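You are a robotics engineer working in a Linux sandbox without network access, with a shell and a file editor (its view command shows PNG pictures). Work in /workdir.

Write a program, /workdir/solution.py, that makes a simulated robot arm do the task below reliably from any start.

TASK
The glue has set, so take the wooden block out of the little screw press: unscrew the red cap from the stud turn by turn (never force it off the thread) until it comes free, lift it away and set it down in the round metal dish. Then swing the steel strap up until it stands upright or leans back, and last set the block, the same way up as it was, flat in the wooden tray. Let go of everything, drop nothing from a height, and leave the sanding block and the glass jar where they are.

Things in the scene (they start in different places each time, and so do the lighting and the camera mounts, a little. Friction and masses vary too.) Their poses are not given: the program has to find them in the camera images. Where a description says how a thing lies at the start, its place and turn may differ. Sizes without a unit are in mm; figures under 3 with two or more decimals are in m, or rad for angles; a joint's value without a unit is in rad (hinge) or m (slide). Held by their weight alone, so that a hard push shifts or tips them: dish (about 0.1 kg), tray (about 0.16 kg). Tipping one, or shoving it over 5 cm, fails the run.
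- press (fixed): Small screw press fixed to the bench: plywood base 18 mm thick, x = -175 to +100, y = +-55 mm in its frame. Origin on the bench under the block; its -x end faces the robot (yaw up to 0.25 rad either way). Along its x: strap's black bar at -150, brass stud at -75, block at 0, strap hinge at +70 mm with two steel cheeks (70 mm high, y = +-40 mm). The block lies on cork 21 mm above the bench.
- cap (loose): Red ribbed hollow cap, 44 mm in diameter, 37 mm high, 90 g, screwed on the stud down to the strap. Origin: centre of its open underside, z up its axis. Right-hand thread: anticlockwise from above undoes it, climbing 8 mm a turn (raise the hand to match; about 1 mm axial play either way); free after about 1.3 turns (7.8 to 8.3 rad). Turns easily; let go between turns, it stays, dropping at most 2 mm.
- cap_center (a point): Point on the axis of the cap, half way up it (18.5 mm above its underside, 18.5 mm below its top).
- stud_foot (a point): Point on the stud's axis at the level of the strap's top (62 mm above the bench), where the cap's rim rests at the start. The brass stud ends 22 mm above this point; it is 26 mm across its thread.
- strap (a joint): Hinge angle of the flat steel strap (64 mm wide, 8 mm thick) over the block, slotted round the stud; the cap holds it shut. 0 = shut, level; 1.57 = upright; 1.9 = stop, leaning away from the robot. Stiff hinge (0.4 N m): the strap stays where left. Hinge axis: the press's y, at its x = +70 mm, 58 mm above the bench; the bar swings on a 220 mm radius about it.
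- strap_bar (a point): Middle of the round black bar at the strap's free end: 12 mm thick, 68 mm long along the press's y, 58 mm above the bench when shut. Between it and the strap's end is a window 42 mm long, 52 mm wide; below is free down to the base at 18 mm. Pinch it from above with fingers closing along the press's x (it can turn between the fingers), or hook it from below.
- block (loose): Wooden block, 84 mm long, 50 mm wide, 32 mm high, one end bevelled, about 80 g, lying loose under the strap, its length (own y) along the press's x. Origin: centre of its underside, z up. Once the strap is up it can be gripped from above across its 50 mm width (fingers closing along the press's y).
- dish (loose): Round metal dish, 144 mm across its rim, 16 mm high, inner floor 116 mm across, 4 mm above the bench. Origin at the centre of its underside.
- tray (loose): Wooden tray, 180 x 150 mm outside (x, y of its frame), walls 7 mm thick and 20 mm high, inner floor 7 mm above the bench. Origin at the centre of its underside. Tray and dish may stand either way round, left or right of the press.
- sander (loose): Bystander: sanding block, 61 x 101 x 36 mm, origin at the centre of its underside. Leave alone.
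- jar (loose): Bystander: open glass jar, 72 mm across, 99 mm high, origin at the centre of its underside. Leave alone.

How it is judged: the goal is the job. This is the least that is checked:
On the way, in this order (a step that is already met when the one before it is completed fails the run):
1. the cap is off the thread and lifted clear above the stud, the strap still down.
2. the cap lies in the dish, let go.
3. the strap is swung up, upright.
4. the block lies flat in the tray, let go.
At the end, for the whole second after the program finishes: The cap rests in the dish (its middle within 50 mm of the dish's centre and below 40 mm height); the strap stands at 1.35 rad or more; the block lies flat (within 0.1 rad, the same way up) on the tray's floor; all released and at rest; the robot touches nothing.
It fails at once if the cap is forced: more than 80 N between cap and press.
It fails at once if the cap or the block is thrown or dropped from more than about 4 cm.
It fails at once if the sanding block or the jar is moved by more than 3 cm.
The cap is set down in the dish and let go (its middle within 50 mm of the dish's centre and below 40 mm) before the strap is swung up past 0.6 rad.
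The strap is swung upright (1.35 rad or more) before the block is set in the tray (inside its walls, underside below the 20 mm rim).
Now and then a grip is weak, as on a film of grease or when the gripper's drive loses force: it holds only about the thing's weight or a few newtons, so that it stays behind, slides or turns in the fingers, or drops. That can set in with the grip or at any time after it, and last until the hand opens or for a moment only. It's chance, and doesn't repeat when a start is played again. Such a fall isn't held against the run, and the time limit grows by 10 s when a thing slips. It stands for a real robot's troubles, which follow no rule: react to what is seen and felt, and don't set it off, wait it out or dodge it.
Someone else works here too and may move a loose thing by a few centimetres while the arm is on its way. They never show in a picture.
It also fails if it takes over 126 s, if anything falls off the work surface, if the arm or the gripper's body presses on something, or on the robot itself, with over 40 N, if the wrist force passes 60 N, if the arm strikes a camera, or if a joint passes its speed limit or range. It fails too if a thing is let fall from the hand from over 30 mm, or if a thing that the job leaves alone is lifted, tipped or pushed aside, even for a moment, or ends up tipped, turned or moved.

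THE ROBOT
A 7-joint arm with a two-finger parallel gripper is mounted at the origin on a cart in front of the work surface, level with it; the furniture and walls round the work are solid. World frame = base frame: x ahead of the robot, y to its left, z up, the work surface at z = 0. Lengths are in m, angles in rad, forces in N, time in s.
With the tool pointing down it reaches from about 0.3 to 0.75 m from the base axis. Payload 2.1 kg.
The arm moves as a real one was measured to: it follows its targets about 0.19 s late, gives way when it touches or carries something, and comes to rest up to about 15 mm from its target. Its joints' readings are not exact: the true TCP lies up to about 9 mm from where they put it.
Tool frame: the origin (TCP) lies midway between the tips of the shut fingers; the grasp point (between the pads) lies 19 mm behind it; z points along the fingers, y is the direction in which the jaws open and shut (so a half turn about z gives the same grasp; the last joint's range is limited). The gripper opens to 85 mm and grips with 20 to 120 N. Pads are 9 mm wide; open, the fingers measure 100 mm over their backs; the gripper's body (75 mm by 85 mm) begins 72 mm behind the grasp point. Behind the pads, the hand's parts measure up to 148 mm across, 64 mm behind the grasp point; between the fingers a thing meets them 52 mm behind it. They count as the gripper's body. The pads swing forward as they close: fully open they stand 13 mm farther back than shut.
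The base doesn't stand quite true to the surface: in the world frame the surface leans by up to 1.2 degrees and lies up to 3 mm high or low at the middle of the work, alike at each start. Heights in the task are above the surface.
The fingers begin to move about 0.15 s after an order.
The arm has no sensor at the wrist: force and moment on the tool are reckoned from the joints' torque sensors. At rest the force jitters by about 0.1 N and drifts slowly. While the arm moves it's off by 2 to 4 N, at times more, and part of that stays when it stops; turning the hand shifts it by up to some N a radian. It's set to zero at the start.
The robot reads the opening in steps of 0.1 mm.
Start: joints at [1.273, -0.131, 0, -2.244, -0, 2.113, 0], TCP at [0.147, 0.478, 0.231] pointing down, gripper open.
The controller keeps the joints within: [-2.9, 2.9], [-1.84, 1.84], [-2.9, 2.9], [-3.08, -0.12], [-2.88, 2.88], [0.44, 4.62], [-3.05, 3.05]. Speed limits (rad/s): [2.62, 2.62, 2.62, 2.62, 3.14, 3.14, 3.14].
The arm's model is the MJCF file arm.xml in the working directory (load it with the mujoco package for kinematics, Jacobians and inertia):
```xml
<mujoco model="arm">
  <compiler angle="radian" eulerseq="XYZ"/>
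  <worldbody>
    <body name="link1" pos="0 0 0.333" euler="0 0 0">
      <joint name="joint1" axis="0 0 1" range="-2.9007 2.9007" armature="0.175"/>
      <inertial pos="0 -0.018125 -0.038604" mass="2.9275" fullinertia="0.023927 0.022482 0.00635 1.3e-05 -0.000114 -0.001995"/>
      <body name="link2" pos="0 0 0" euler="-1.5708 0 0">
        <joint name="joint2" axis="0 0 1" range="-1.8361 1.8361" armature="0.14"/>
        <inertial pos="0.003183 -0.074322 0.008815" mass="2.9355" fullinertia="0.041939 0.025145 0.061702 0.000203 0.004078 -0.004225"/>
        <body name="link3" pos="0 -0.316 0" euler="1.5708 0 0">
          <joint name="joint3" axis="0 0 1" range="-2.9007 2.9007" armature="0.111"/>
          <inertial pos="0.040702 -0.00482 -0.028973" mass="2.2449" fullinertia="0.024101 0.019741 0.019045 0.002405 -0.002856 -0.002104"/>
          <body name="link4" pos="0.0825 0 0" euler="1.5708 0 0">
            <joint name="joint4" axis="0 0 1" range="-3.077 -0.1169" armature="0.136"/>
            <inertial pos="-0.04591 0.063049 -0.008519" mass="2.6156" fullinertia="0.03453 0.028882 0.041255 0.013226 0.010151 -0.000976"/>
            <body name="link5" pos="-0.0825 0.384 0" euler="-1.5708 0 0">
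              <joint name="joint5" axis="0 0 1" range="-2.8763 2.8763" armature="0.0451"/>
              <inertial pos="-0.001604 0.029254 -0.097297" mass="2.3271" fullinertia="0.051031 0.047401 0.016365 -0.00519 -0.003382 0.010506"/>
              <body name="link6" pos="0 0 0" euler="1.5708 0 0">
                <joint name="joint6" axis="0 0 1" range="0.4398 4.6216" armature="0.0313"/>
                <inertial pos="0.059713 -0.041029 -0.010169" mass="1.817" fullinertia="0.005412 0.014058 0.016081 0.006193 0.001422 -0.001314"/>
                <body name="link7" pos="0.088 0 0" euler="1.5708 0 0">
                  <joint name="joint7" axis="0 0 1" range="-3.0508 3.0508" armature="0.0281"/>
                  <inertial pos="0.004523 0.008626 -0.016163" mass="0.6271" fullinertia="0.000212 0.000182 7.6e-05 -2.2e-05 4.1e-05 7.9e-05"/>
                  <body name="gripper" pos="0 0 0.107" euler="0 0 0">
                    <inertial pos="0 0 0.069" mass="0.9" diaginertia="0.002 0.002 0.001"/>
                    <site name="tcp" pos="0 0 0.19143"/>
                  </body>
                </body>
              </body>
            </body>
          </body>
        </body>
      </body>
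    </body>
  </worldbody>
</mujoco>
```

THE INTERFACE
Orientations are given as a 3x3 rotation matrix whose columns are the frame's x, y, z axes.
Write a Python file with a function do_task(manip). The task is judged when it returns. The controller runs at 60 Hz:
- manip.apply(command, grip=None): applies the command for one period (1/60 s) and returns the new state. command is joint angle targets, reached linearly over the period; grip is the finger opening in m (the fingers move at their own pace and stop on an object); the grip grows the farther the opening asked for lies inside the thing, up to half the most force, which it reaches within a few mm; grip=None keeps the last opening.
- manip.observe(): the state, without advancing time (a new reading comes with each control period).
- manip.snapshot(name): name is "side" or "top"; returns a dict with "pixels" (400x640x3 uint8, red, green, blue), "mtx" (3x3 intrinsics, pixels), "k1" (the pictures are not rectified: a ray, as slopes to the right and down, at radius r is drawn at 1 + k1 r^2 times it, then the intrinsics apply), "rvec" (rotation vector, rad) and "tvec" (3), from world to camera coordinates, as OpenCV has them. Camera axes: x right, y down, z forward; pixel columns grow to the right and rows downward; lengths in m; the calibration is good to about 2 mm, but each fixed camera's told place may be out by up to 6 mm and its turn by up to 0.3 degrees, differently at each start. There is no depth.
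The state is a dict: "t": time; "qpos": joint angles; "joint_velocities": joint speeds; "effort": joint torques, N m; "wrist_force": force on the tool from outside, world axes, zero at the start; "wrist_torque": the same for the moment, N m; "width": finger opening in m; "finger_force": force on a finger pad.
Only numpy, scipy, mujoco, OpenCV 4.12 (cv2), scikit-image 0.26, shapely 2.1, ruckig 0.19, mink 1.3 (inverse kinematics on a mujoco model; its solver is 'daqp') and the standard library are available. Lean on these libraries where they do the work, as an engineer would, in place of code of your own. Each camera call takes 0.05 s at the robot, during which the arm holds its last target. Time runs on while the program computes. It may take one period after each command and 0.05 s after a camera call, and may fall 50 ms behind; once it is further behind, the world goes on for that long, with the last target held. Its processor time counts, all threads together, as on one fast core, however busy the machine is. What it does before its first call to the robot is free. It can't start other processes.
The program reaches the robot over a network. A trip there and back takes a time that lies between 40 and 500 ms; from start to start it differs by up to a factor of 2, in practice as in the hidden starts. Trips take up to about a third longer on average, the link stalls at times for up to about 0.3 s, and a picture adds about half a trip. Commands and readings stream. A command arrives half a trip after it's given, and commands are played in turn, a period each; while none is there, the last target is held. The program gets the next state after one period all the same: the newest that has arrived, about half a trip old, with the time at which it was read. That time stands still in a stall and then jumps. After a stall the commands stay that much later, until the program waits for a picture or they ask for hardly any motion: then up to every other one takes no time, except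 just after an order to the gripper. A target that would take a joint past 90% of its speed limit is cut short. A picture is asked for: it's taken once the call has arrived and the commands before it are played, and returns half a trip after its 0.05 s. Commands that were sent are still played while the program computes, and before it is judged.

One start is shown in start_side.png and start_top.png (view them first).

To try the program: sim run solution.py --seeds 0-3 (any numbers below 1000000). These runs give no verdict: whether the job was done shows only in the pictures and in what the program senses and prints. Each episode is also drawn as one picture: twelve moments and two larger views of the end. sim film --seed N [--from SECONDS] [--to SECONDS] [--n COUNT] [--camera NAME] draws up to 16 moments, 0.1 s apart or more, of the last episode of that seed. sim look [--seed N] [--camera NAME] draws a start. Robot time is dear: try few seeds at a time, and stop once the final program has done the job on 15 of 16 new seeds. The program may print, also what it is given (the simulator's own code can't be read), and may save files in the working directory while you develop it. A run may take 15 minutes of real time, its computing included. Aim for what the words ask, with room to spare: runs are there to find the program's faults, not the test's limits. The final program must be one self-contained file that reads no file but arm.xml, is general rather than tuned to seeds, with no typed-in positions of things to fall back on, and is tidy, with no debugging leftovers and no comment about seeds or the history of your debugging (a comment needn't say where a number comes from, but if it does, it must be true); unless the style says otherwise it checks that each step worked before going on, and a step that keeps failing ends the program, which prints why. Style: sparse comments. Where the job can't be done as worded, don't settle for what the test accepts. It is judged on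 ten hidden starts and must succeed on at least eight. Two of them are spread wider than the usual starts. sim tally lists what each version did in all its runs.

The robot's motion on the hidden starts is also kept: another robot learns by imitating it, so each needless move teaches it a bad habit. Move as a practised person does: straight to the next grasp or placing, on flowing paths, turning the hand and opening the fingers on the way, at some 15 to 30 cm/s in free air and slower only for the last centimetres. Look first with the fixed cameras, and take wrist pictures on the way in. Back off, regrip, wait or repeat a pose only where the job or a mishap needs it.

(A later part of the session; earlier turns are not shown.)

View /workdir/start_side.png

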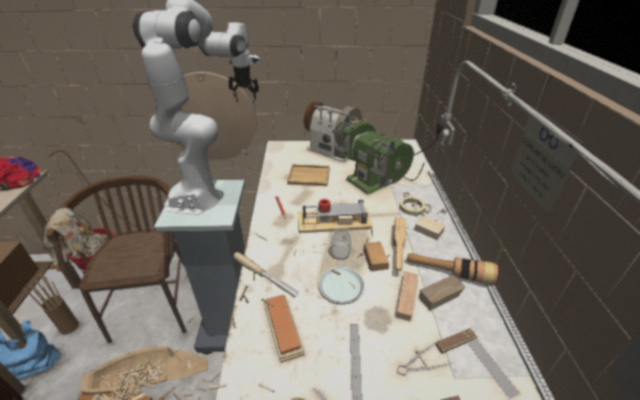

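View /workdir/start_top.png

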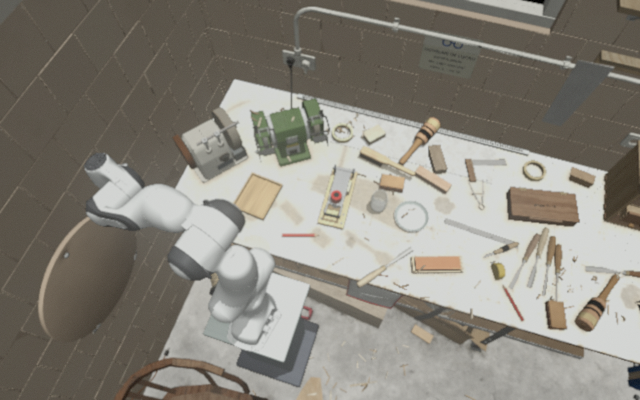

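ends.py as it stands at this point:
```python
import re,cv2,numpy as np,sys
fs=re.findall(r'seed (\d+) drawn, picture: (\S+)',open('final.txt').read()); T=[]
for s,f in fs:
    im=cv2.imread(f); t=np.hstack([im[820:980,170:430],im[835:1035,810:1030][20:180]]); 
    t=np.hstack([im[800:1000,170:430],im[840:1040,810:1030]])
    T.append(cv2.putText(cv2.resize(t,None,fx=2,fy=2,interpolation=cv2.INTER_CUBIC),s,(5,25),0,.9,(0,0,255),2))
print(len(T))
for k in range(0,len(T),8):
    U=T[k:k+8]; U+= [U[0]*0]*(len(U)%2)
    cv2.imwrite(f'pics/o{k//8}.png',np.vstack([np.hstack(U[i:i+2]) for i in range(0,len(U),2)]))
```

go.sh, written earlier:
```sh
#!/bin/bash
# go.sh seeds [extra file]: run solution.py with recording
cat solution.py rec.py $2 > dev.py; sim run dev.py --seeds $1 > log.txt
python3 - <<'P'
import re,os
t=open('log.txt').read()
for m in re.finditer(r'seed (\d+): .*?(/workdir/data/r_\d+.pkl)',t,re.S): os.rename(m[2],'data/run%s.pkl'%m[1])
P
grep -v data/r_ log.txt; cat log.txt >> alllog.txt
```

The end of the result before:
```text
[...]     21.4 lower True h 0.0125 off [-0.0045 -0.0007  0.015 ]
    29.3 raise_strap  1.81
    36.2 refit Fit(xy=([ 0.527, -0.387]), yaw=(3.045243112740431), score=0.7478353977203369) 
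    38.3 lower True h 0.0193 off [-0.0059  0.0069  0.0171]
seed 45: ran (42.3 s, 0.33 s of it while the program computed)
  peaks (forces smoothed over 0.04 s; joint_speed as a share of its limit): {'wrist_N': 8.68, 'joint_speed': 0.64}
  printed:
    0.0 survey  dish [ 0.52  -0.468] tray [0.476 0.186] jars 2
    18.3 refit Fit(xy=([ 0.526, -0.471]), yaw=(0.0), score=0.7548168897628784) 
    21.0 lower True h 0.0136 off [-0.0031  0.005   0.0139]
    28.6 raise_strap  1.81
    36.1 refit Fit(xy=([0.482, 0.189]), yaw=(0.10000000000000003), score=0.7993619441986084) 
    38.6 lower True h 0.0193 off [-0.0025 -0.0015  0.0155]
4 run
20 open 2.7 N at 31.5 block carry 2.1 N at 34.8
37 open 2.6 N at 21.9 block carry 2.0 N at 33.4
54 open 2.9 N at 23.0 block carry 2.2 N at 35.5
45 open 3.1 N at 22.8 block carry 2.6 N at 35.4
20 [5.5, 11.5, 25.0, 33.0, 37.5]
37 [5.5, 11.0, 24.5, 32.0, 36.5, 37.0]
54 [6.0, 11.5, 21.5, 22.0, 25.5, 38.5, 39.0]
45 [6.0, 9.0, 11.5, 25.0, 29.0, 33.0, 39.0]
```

```bash
cd /workdir; (cat inj_base.py; echo "_inj('carry_cap',1,.9,.35,.05); _inj('carry_block',1,1.5,.35,.056)") > i1.py; ./go.sh 16 i1.py | grep -v -e set_stud -e drawn
sim run solution.py --seeds 2000-2015 | tee final.txt | grep -v drawn; python3 ends.py
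```

View /workdir/pics/o0.png

View /workdir/pics/o1.png

```text
seed 16: ran (54.56 s, 0.62 s of it while the program computed)
  peaks (forces smoothed over 0.04 s; joint_speed as a share of its limit): {'wrist_N': 12.66, 'joint_speed': 0.64}; upsets: ['dish was moved 20 mm at 4.7 s']
  printed:
    0.0 survey  dish [ 0.384 -0.324] tray [0.428 0.138] jars 0
    5.8 grip True w 0.0415 off [-0.0004  0.0053  0.0011]
    11.7 grip True w 0.0418 off [ 0.0058 -0.0018 -0.0014]
    INJECT carry_cap 0.9
    The cap is not where it should be; looking for it.
    18.7 refit Fit(xy=([ 0.408, -0.324]), yaw=(0.0), score=0.6813732385635376) 
    18.7 find_cap (Fit(xy=([ 0.4441, -0.1923]), yaw=0.0, score=0.7707903981208801), 0.002, False) 
    22.8 grip True w 0.0413 off [-0.0011  0.0017  0.0015]
    24.5 refit Fit(xy=([ 0.408, -0.324]), yaw=(0.0), score=0.6663527488708496) 
    27.1 lower True h 0.0166 off [-0.0031  0.0034  0.0164]
    30.9 grip True w 0.0090 off [-0.001   0.001  -0.0001]
    34.5 raise_strap  1.81
    34.5 block_on_press Fit(xy=([ 0.5778, -0.1187]), yaw=(1.4957963267948966), score=0.5959784984588623) (array([ 0.5798, -0.1207]), np.float64(1.5))
    38.8 grip True w 0.0472 off [-0.0004  0.0012  0.0026]
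    INJECT carry_block 1.5
    The block is not where it should be; looking for it.
    42.4 refit Fit(xy=([0.431, 0.144]), yaw=(5.551115123125783e-17), score=0.7291854619979858) 
    42.4 find_block (Fit(xy=([0.4565, 0.0116]), yaw=(1.5707963267948966), score=0.5765448808670044), 0) 
    46.9 grip True w 0.0475 off [-0.0003 -0.0001  0.0031]
    48.4 refit Fit(xy=([0.434, 0.147]), yaw=(-0.09999999999999992), score=0.6854416728019714) 
    50.5 lower True h 0.0190 off [-0.0024 -0.0022  0.0157]
1 run
seed 2000: ran (41.16 s, 0.37 s of it while the program computed)
  peaks (forces smoothed over 0.04 s; joint_speed as a share of its limit): {'wrist_N': 12.54, 'joint_speed': 0.64}; upsets: ['dish was moved 18 mm at 4.3 s']
seed 2001: ran (39.96 s, 0.3 s of it while the program computed)
  peaks (forces smoothed over 0.04 s; joint_speed as a share of its limit): {'wrist_N': 9.12, 'joint_speed': 0.64}
seed 2002: ran (41.12 s, 0.32 s of it while the program computed)
  peaks (forces smoothed over 0.04 s; joint_speed as a share of its limit): {'wrist_N': 9.42, 'joint_speed': 0.64}
seed 2003: ran (42.16 s, 0.32 s of it while the program computed)
  peaks (forces smoothed over 0.04 s; joint_speed as a share of its limit): {'wrist_N': 8.57, 'joint_speed': 0.64}
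  printed:
    The grip on the cap gave way; gripping again.
seed 2004: ran (38.58 s, 0.3 s of it while the program computed)
  peaks (forces smoothed over 0.04 s; joint_speed as a share of its limit): {'wrist_N': 9.02, 'joint_speed': 0.64}; upsets: ['dish was moved 35 mm at 2.9 s']
seed 2005: ran (41.65 s, 0.31 s of it while the program computed)
  peaks (forces smoothed over 0.04 s; joint_speed as a share of its limit): {'wrist_N': 10.23, 'joint_speed': 0.64}; upsets: ['dish was moved 27 mm at 18.4 s']
seed 2006: ran (40.28 s, 0.33 s of it while the program computed)
  peaks (forces smoothed over 0.04 s; joint_speed as a share of its limit): {'wrist_N': 13.97, 'joint_speed': 0.64}; upsets: ['dish was moved 24 mm at 4.8 s']
seed 2007: ran (47.82 s, 0.49 s of it while the program computed)
  peaks (forces smoothed over 0.04 s; joint_speed as a share of its limit): {'wrist_N': 10.11, 'joint_speed': 0.64}; upsets: ['dish was moved 34 mm at 4.7 s']
  printed:
    The grip on the cap gave way; gripping again.
    The block is not where it should be; looking for it.
seed 2008: ran (40.62 s, 0.38 s of it while the program computed)
  peaks (forces smoothed over 0.04 s; joint_speed as a share of its limit): {'wrist_N': 13.42, 'joint_speed': 0.64}
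  printed:
    The grip on the cap gave way; gripping again.
seed 2009: ran (39.53 s, 0.35 s of it while the program computed)
  peaks (forces smoothed over 0.04 s; joint_speed as a share of its limit): {'wrist_N': 9.48, 'joint_speed': 0.64}; upsets: ['dish was moved 31 mm at 17.1 s']
seed 2010: ran (39.99 s, 0.28 s of it while the program computed)
  peaks (forces smoothed over 0.04 s; joint_speed as a share of its limit): {'wrist_N': 9.86, 'joint_speed': 0.64}
seed 2011: ran (39.54 s, 0.31 s of it while the program computed)
  peaks (forces smoothed over 0.04 s; joint_speed as a share of its limit): {'wrist_N': 9.18, 'joint_speed': 0.64}; upsets: ['dish was moved 30 mm at 17.2 s']
seed 2012: ran (38.8 s, 0.31 s of it while the program computed)
  peaks (forces smoothed over 0.04 s; joint_speed as a share of its limit): {'wrist_N': 10.96, 'joint_speed': 0.64}
seed 2013: ran (39.62 s, 0.31 s of it while the program computed)
  peaks (forces smoothed over 0.04 s; joint_speed as a share of its limit): {'wrist_N': 7.9, 'joint_speed': 0.64}; upsets: ['dish was moved 24 mm at 2.9 s']
seed 2014: ran (40.66 s, 0.28 s of it while the program computed)
  peaks (forces smoothed over 0.04 s; joint_speed as a share of its limit): {'wrist_N': 8.81, 'joint_speed': 0.64}; upsets: ['dish was moved 28 mm at 2.3 s']
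seed 2015: ran (42.14 s, 0.3 s of it while the program computed)
  peaks (forces smoothed over 0.04 s; joint_speed as a share of its limit): {'wrist_N': 11.31, 'joint_speed': 0.64}; upsets: ['dish was moved 31 mm at 5.3 s']
16 run
16
```

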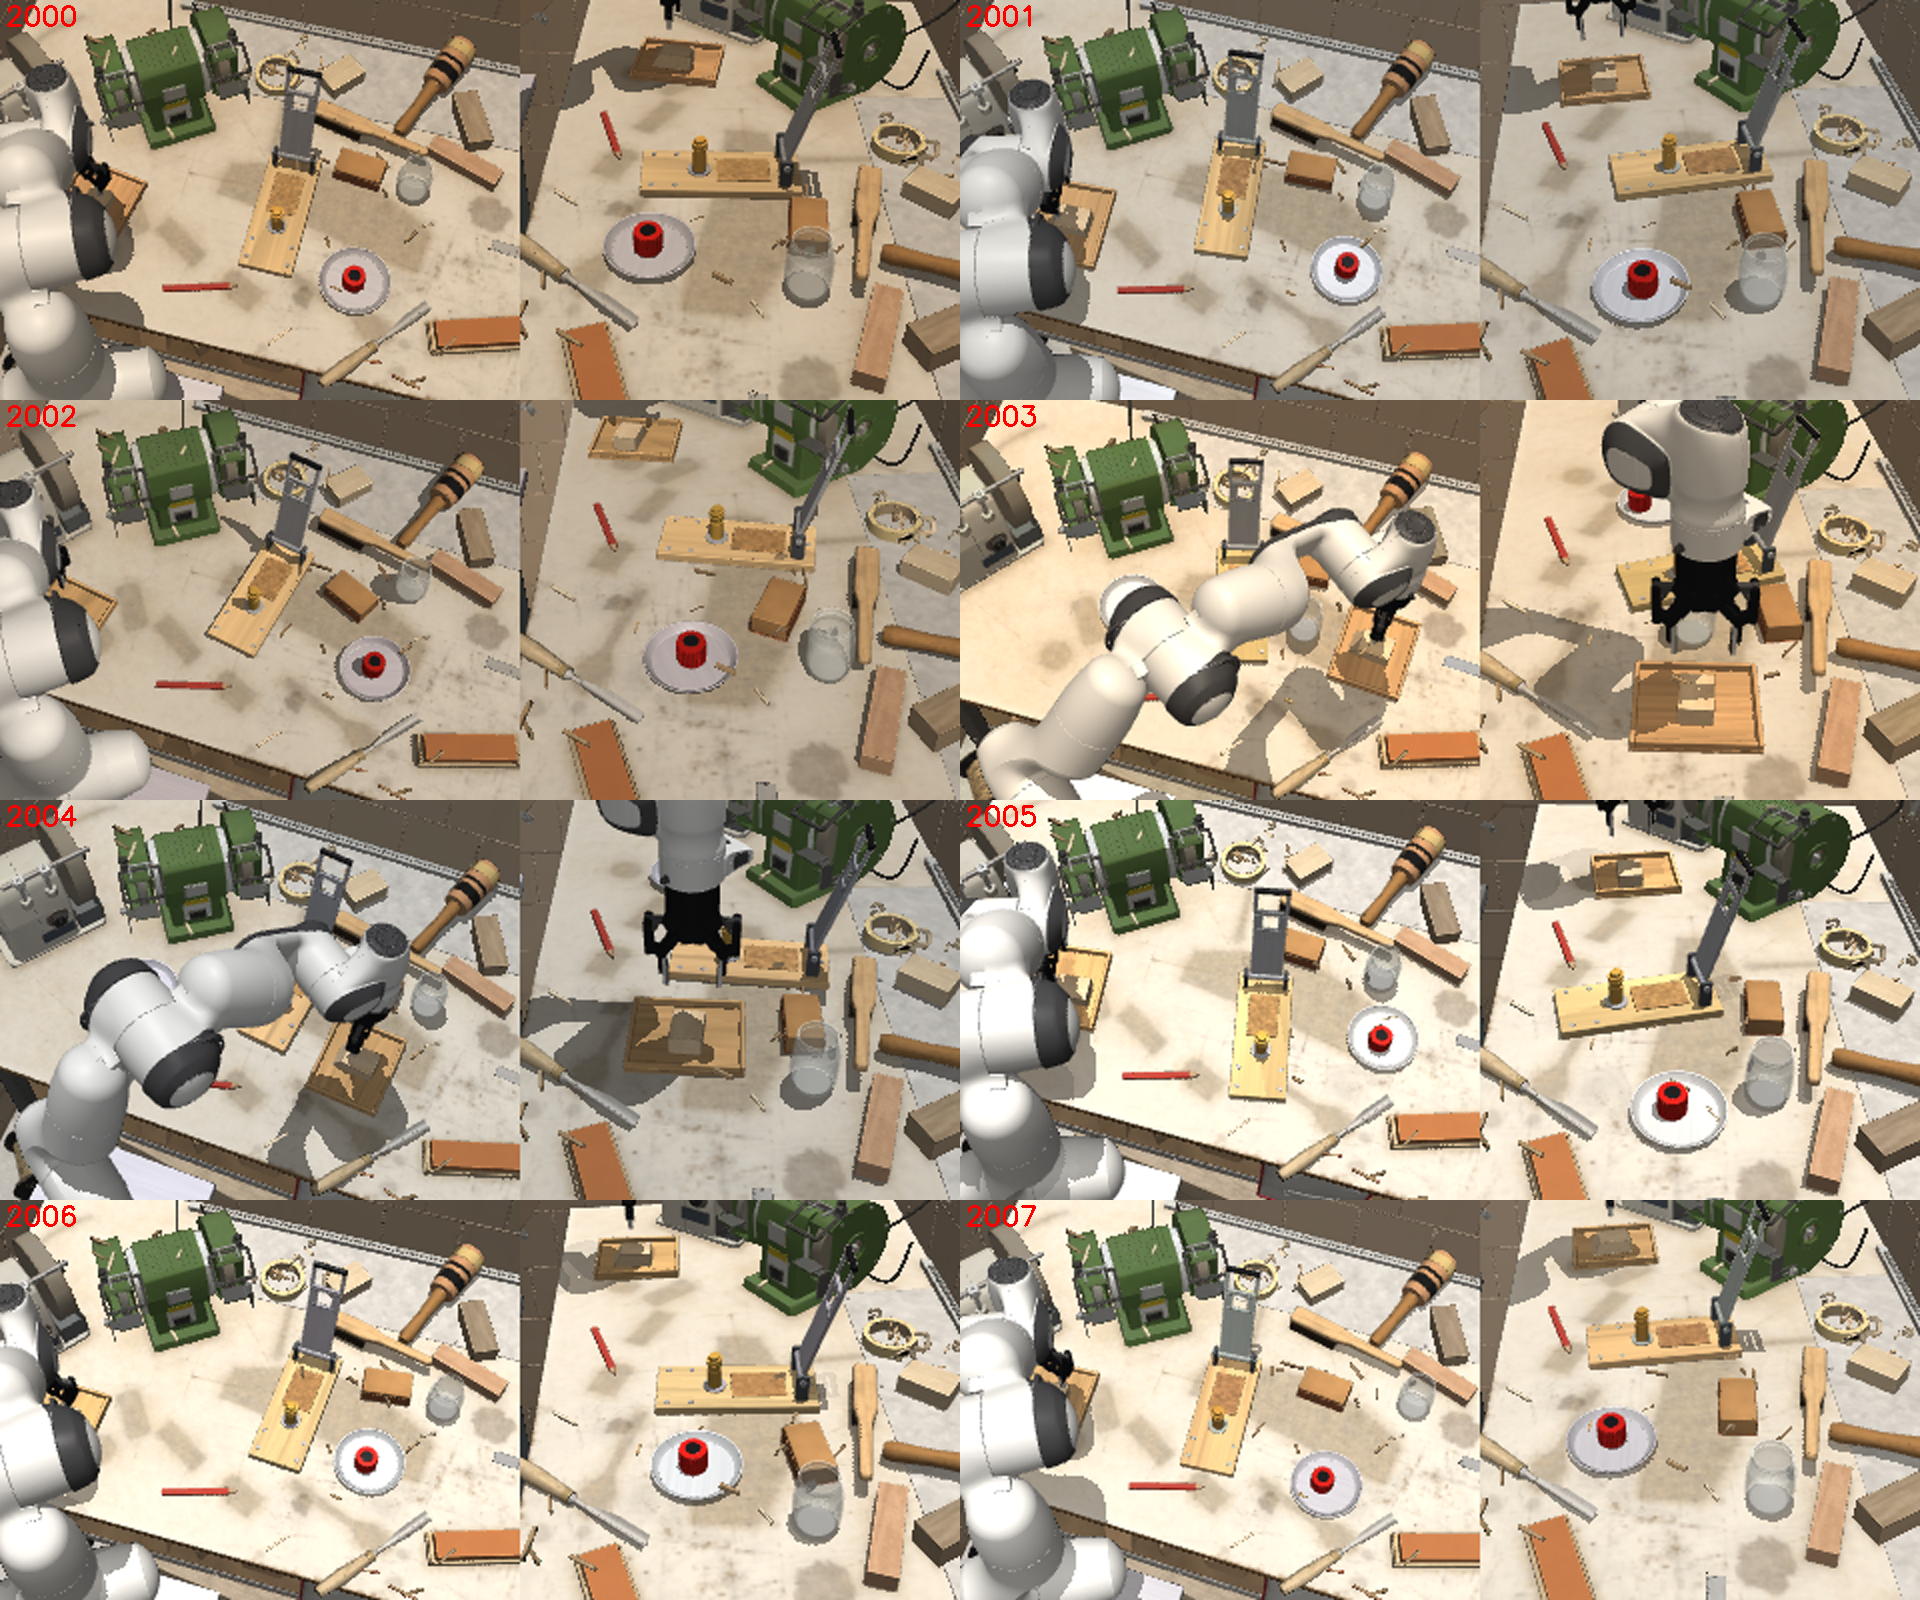

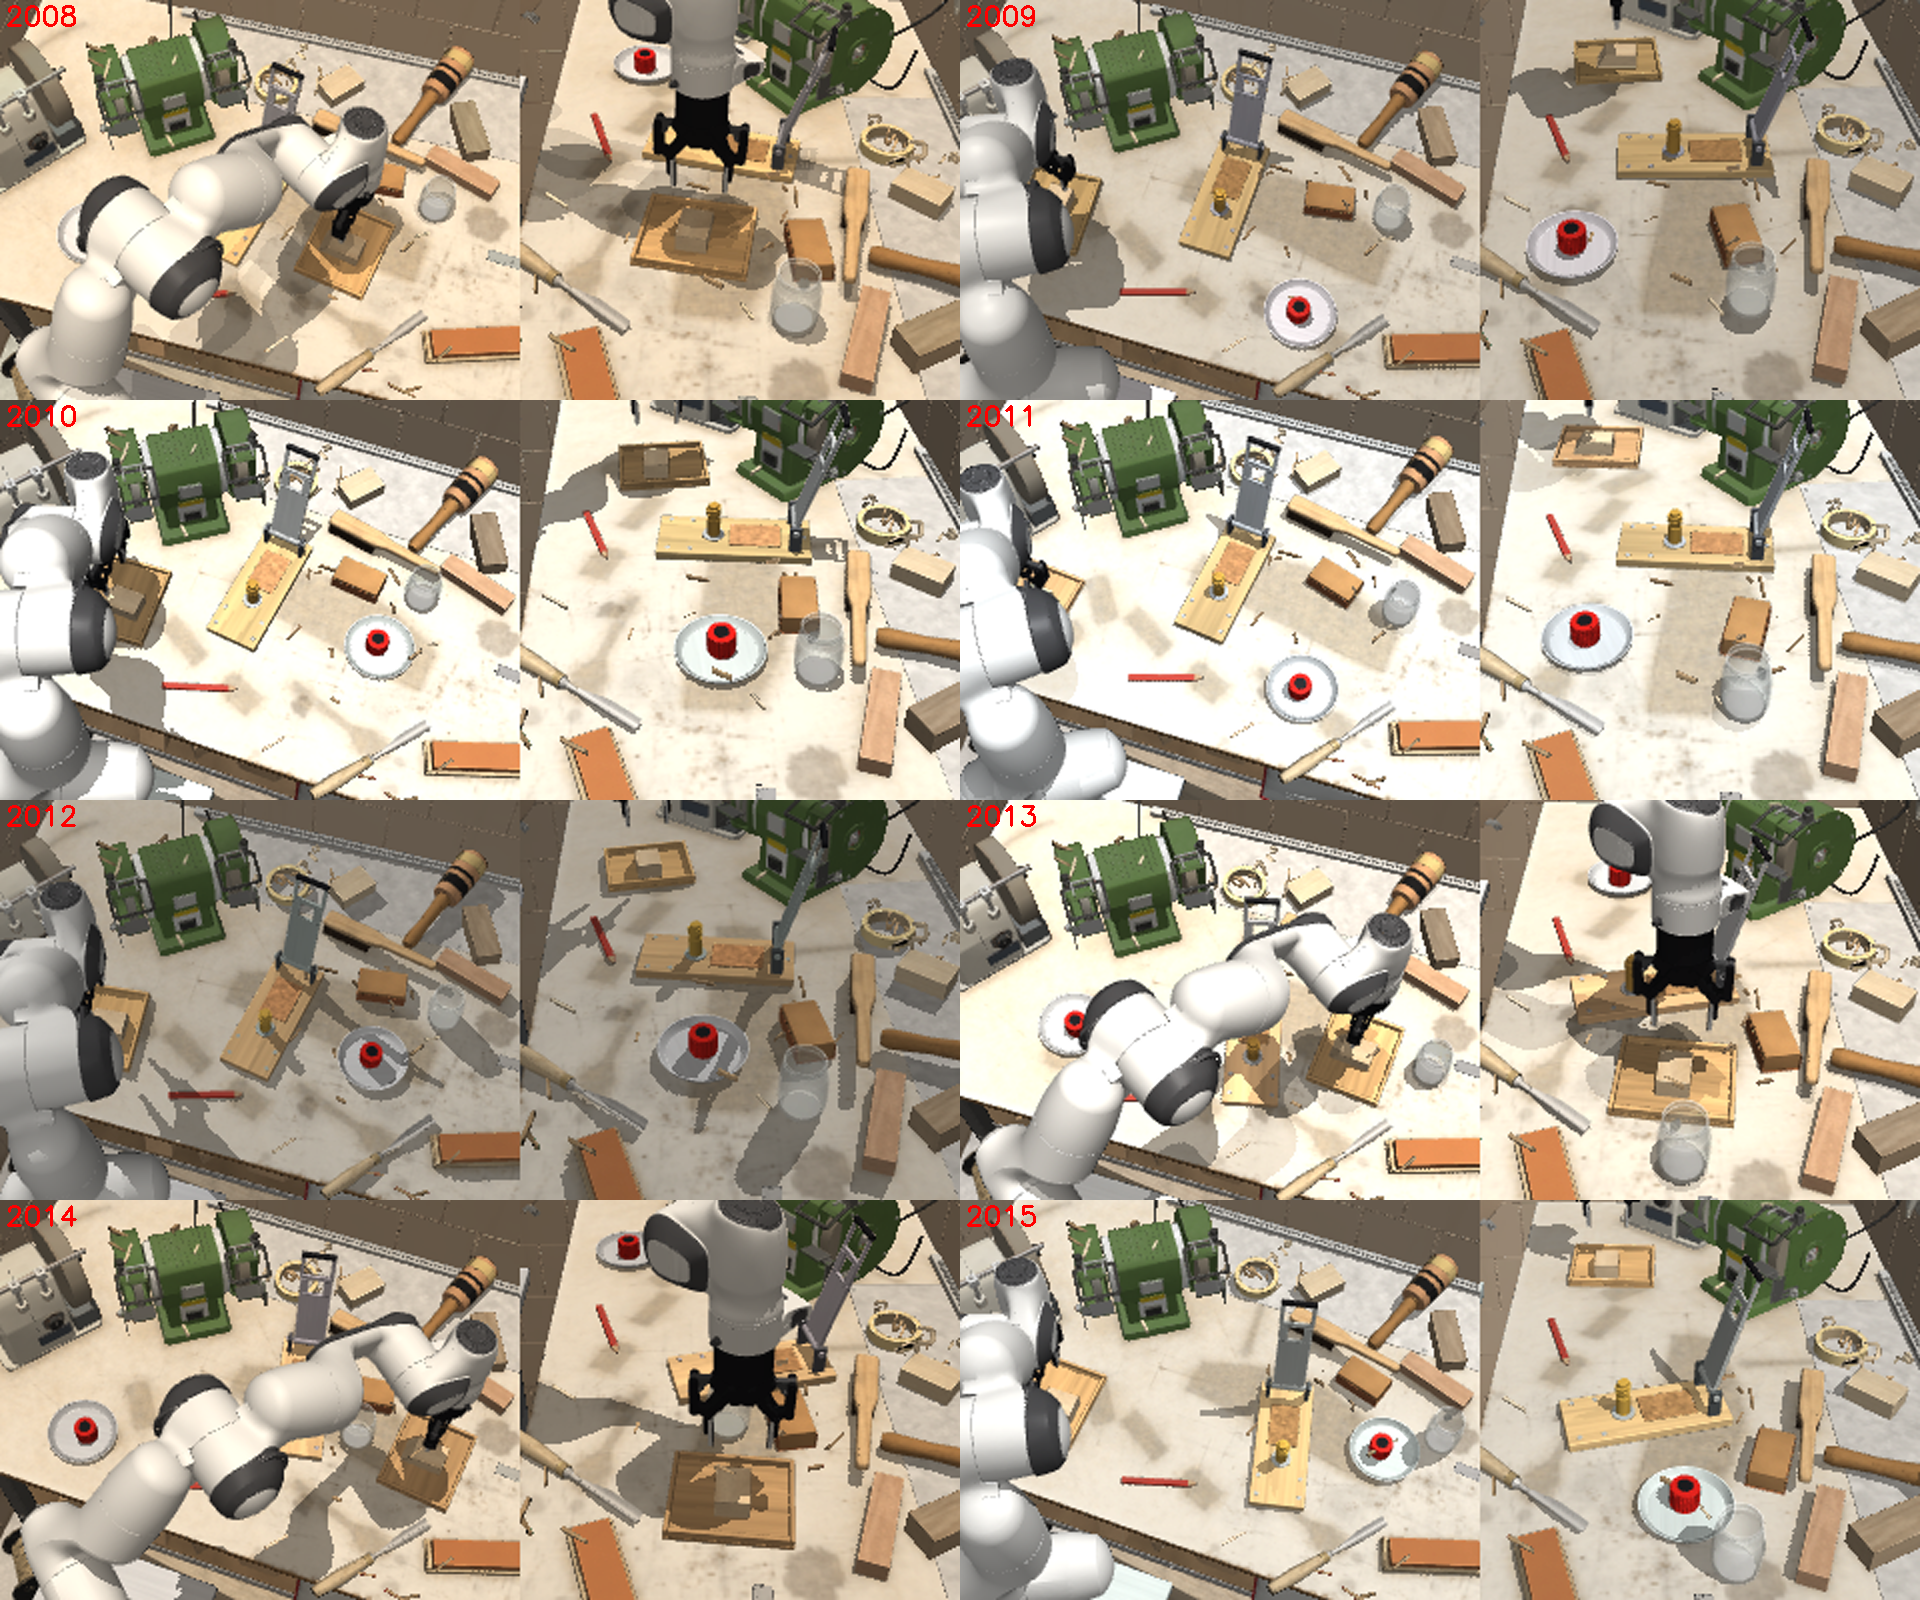

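```bash
cd /workdir; (sim film --seed 2004 --from 0 --to 33 --n 4 --camera side; sim film --seed 2007 --from 34 --to 43 --n 8 --camera side; sim film --seed 2003 --from 35 --to 41 --n 8 --camera top; sim film --seed 2014 --from 33.5 --to 39.5 --n 8 --camera top) > f.txt; python3 - <<'E'
import cv2,numpy as np
T=[]
for k,f in enumerate(l.split()[-1] for l in open('f.txt')):
    im=cv2.imread(f); print(im.shape); n=4 if k==0 else 8
    c=next(c for c in (4,3,2) if abs(im.shape[0]-(-(-n//c))*im.shape[1]/c*.75)<3); w=im.shape[1]//c; h=w*3//4
    for i in range(n):
        t=cv2.resize(im[i//c*h:(i//c+1)*h,i%c*w:(i%c+1)*w],(1200,900),interpolation=cv2.INTER_CUBIC)
        T.append(t[340:700,450:750] if k<2 else t[300:660,560:860])
cv2.imwrite('pics/o0.png',np.vstack([np.hstack((T+T[:2])[i:i+6]) for i in range(0,30,6)]))
E
sim tally | tail -8; grep -n -i -e seed -e pickle -e "open(" solution.py; awk 'length>120' solution.py; grep -n '#' solution.py | cut -c1-150
```

View /workdir/pics/o0.png

```text
(900, 1200, 3)
(900, 1200, 3)
(900, 1200, 3)
(900, 1200, 3)
version 13, dev.py: 1 runs, on seeds 11; peak wrist force 22 N, highest fall 26 mm, largest shift of a thing to be left alone 0 mm
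version 14, dev.py: 2 runs, on seeds 12-13; peak wrist force 12 N, highest fall 0 mm, largest shift of a thing to be left alone 0 mm
version 15, solution.py: 16 runs, on seeds 1000-1015; peak wrist force 60 N, highest fall 1 mm, largest shift of a thing to be left alone 0 mm
version 16, dev.py: 5 runs, on seeds 37,57,1003,1006,1013; peak wrist force 24 N, highest fall 6 mm, largest shift of a thing to be left alone 0 mm
version 17, dev.py: 4 runs, on seeds 37,57,61,1006; peak wrist force 14 N, highest fall 3 mm, largest shift of a thing to be left alone 0 mm
version 18, dev.py: 4 runs, on seeds 20,37,45,54; peak wrist force 10 N, highest fall 0 mm, largest shift of a thing to be left alone 0 mm
version 19, dev.py: 1 runs, on seeds 16; peak wrist force 13 N, highest fall 80 mm, largest shift of a thing to be left alone 0 mm
version 20, solution.py as it stands: 16 runs, on seeds 2000-2015; peak wrist force 14 N, highest fall 3 mm, largest shift of a thing to be left alone 0 mm
20:WORK_CENTRE, WORK_HALF = np.array([0.5, 0.0]), np.array([0.25, 0.64])  # the bench within reach
23:TIP_GAP, BAR_DEPTH = 0.010, 0.022  # fingertips above a gripped thing's underside, and past the bar
24:LOW_CARRY, HIGH_CARRY = 0.06, JAR_H + 0.03  # underside of a carried thing
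25:READING_BIAS = np.array([0.004, -0.001])  # where the joints put the hand, less where the cameras do
26:OVERHANG = 0.085  # room left for a machine's rests and clear guards, which the pictures hardly show
113:                continue  # turned away from the camera
363:    # Finding things
384:        side_share = np.array([0.7, 0.4])  # the side camera judges best across its line of sight
389:        # The arm may hide dish or tray from above, so the side picture has to find them alone.
400:        # Glass shows faintly: whatever might be the jar near the hand's ways is treated as the jar.
408:        # The machines at the back of the bench are big, and dark or green in both pictures.
445:    # Keeping clear and setting down
452:        front = x + 0.04 + np.maximum(0.037 * np.abs(np.sin(yaws)), 0.04 * np.cos(yaws))  # knuckle or camera
517:    # The cap
533:        if len(track) > 40:  # the arm gives way and the jaws stay centred on the cap: their track locates the stud
543:        lead = np.clip(self.stud - arm.tcp[:2], -0.004, 0.004)  # the joints stick short of small moves
628:    # The strap
634:        radius = SWING_R + BAR_D / 2 * min(angle, 1.3)  # the hand rides out a little as the bar turns in it
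678:    # The block
700:        if sander.score > 0.45:  # it looks much like the block
709:        if floor == CORK_Z:  # lean away from the strap if the block lies close to it
725:        if over_press or past_jar or past_machine:  # the low way is not free
735:        past = clear - np.r_[0.085 * self.along, 0, 0, 0]  # stay level until the far finger has passed the bar
```

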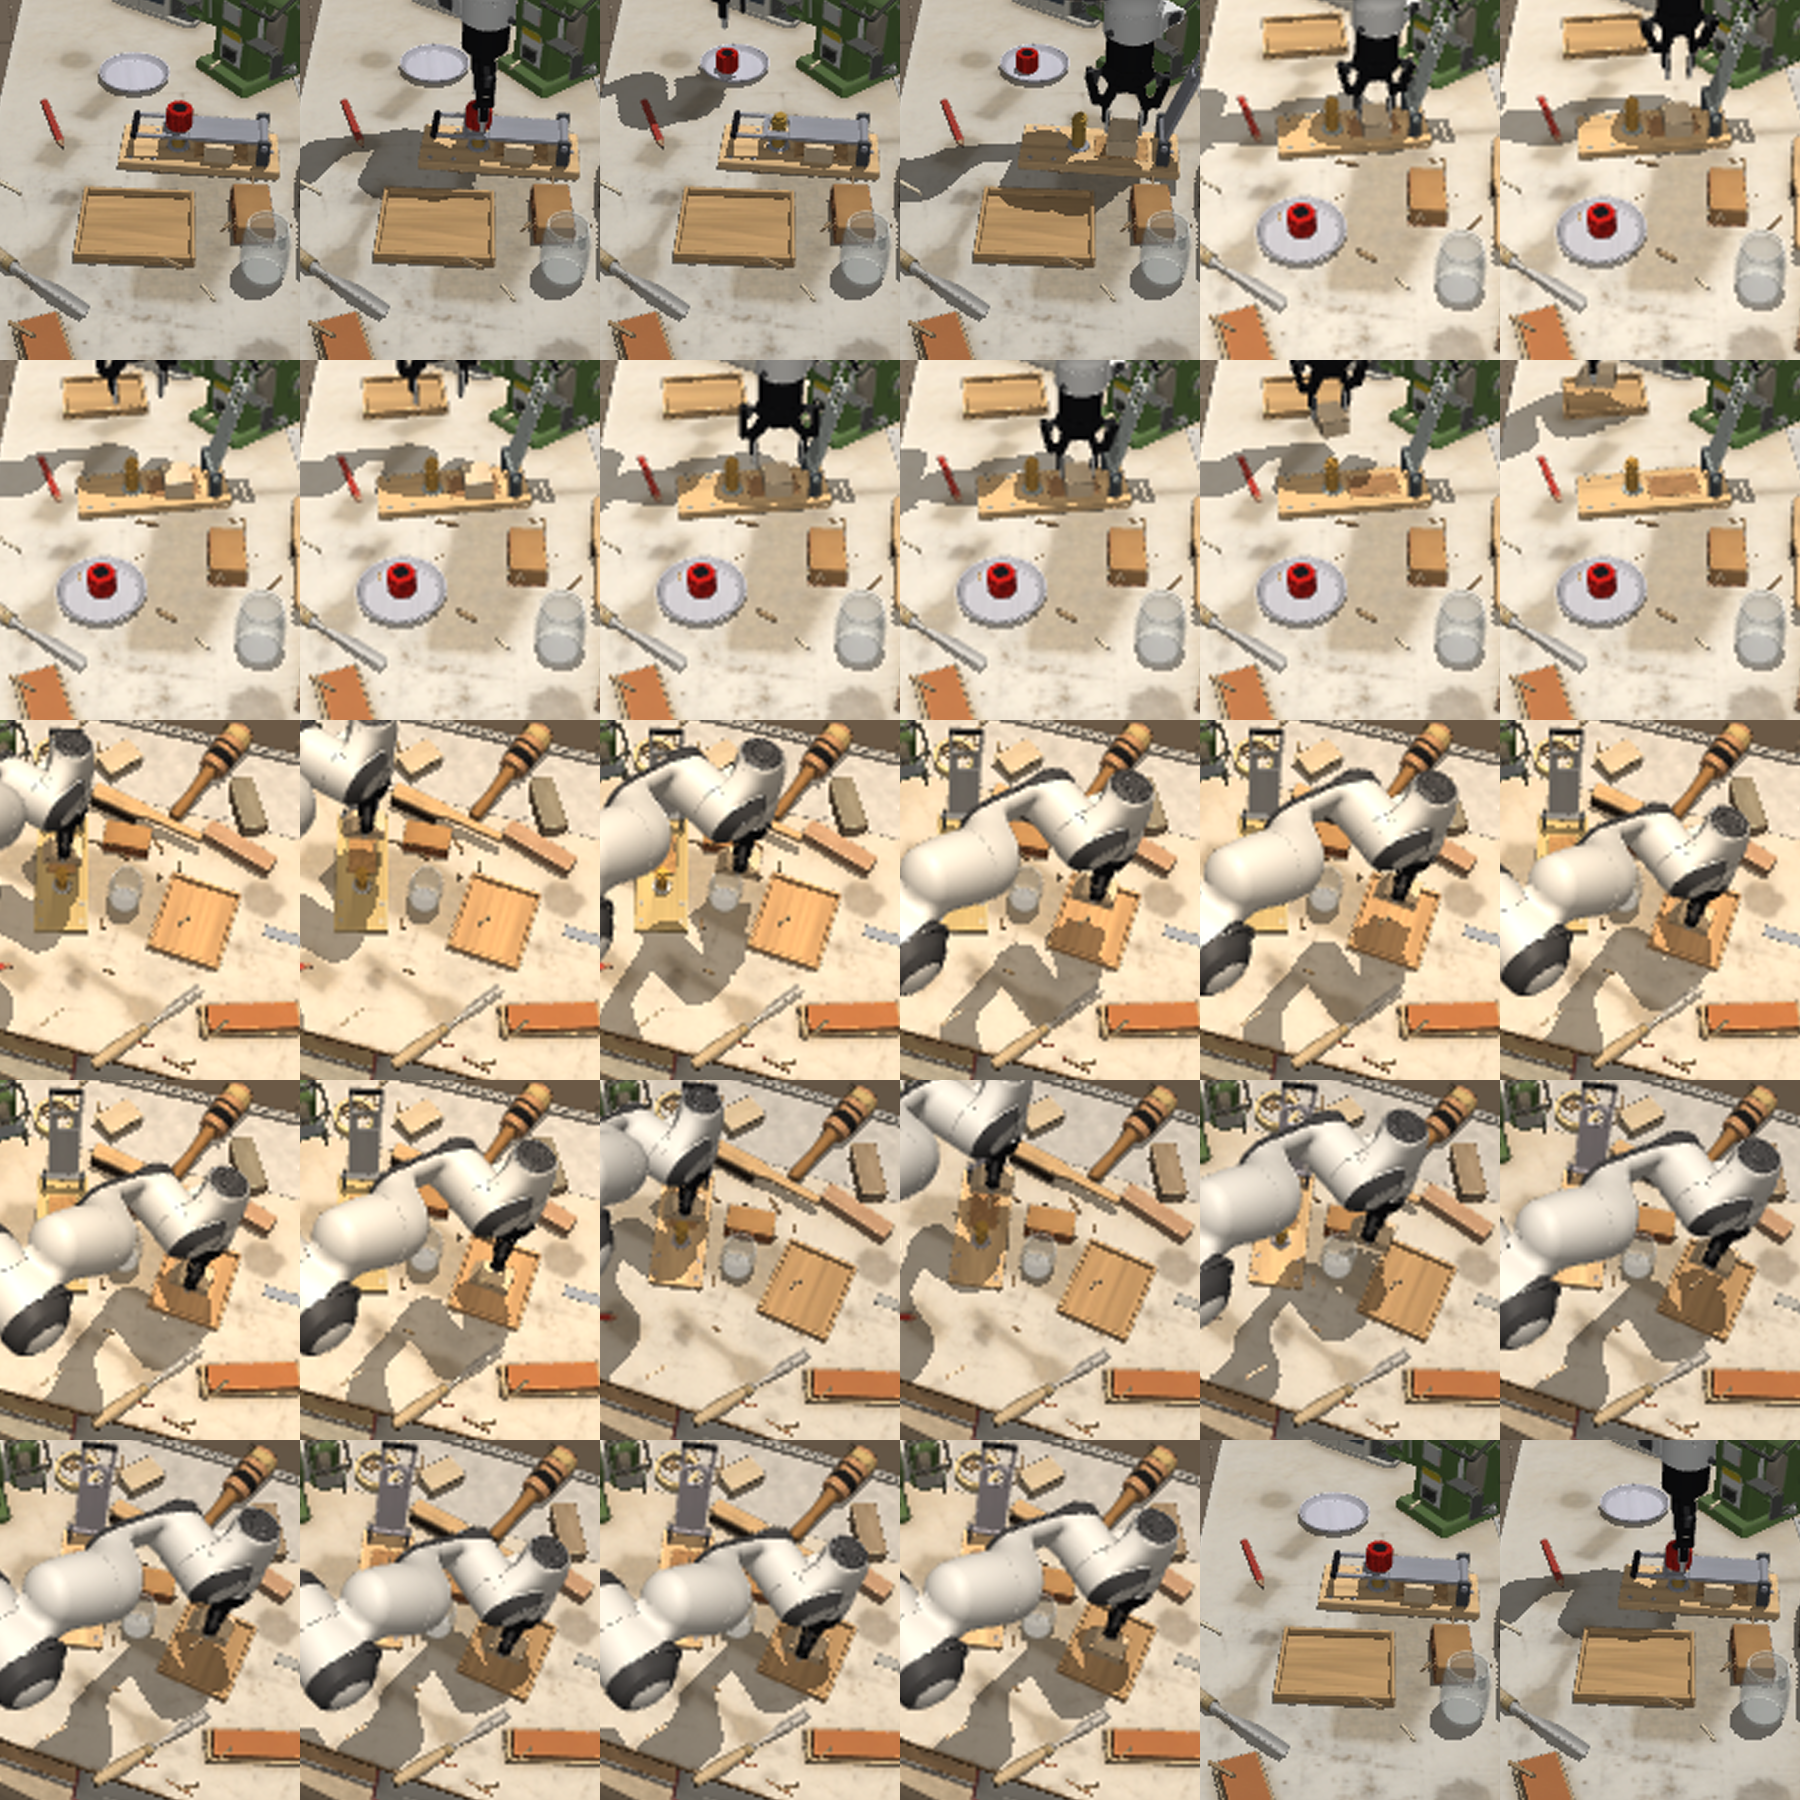

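```bash
cd /workdir; mkdir -p dev; for f in *.py *.txt *.sh data; do [ $f = solution.py ] || mv $f dev/; done; rm -rf __pycache__; ls; sim tally | tail -1
```

```text
arm.xml
dev
pics
solution.py
start_side.png
start_top.png
version 20, solution.py as it stands: 16 runs, on seeds 2000-2015; peak wrist force 14 N, highest fall 3 mm, largest shift of a thing to be left alone 0 mm
```

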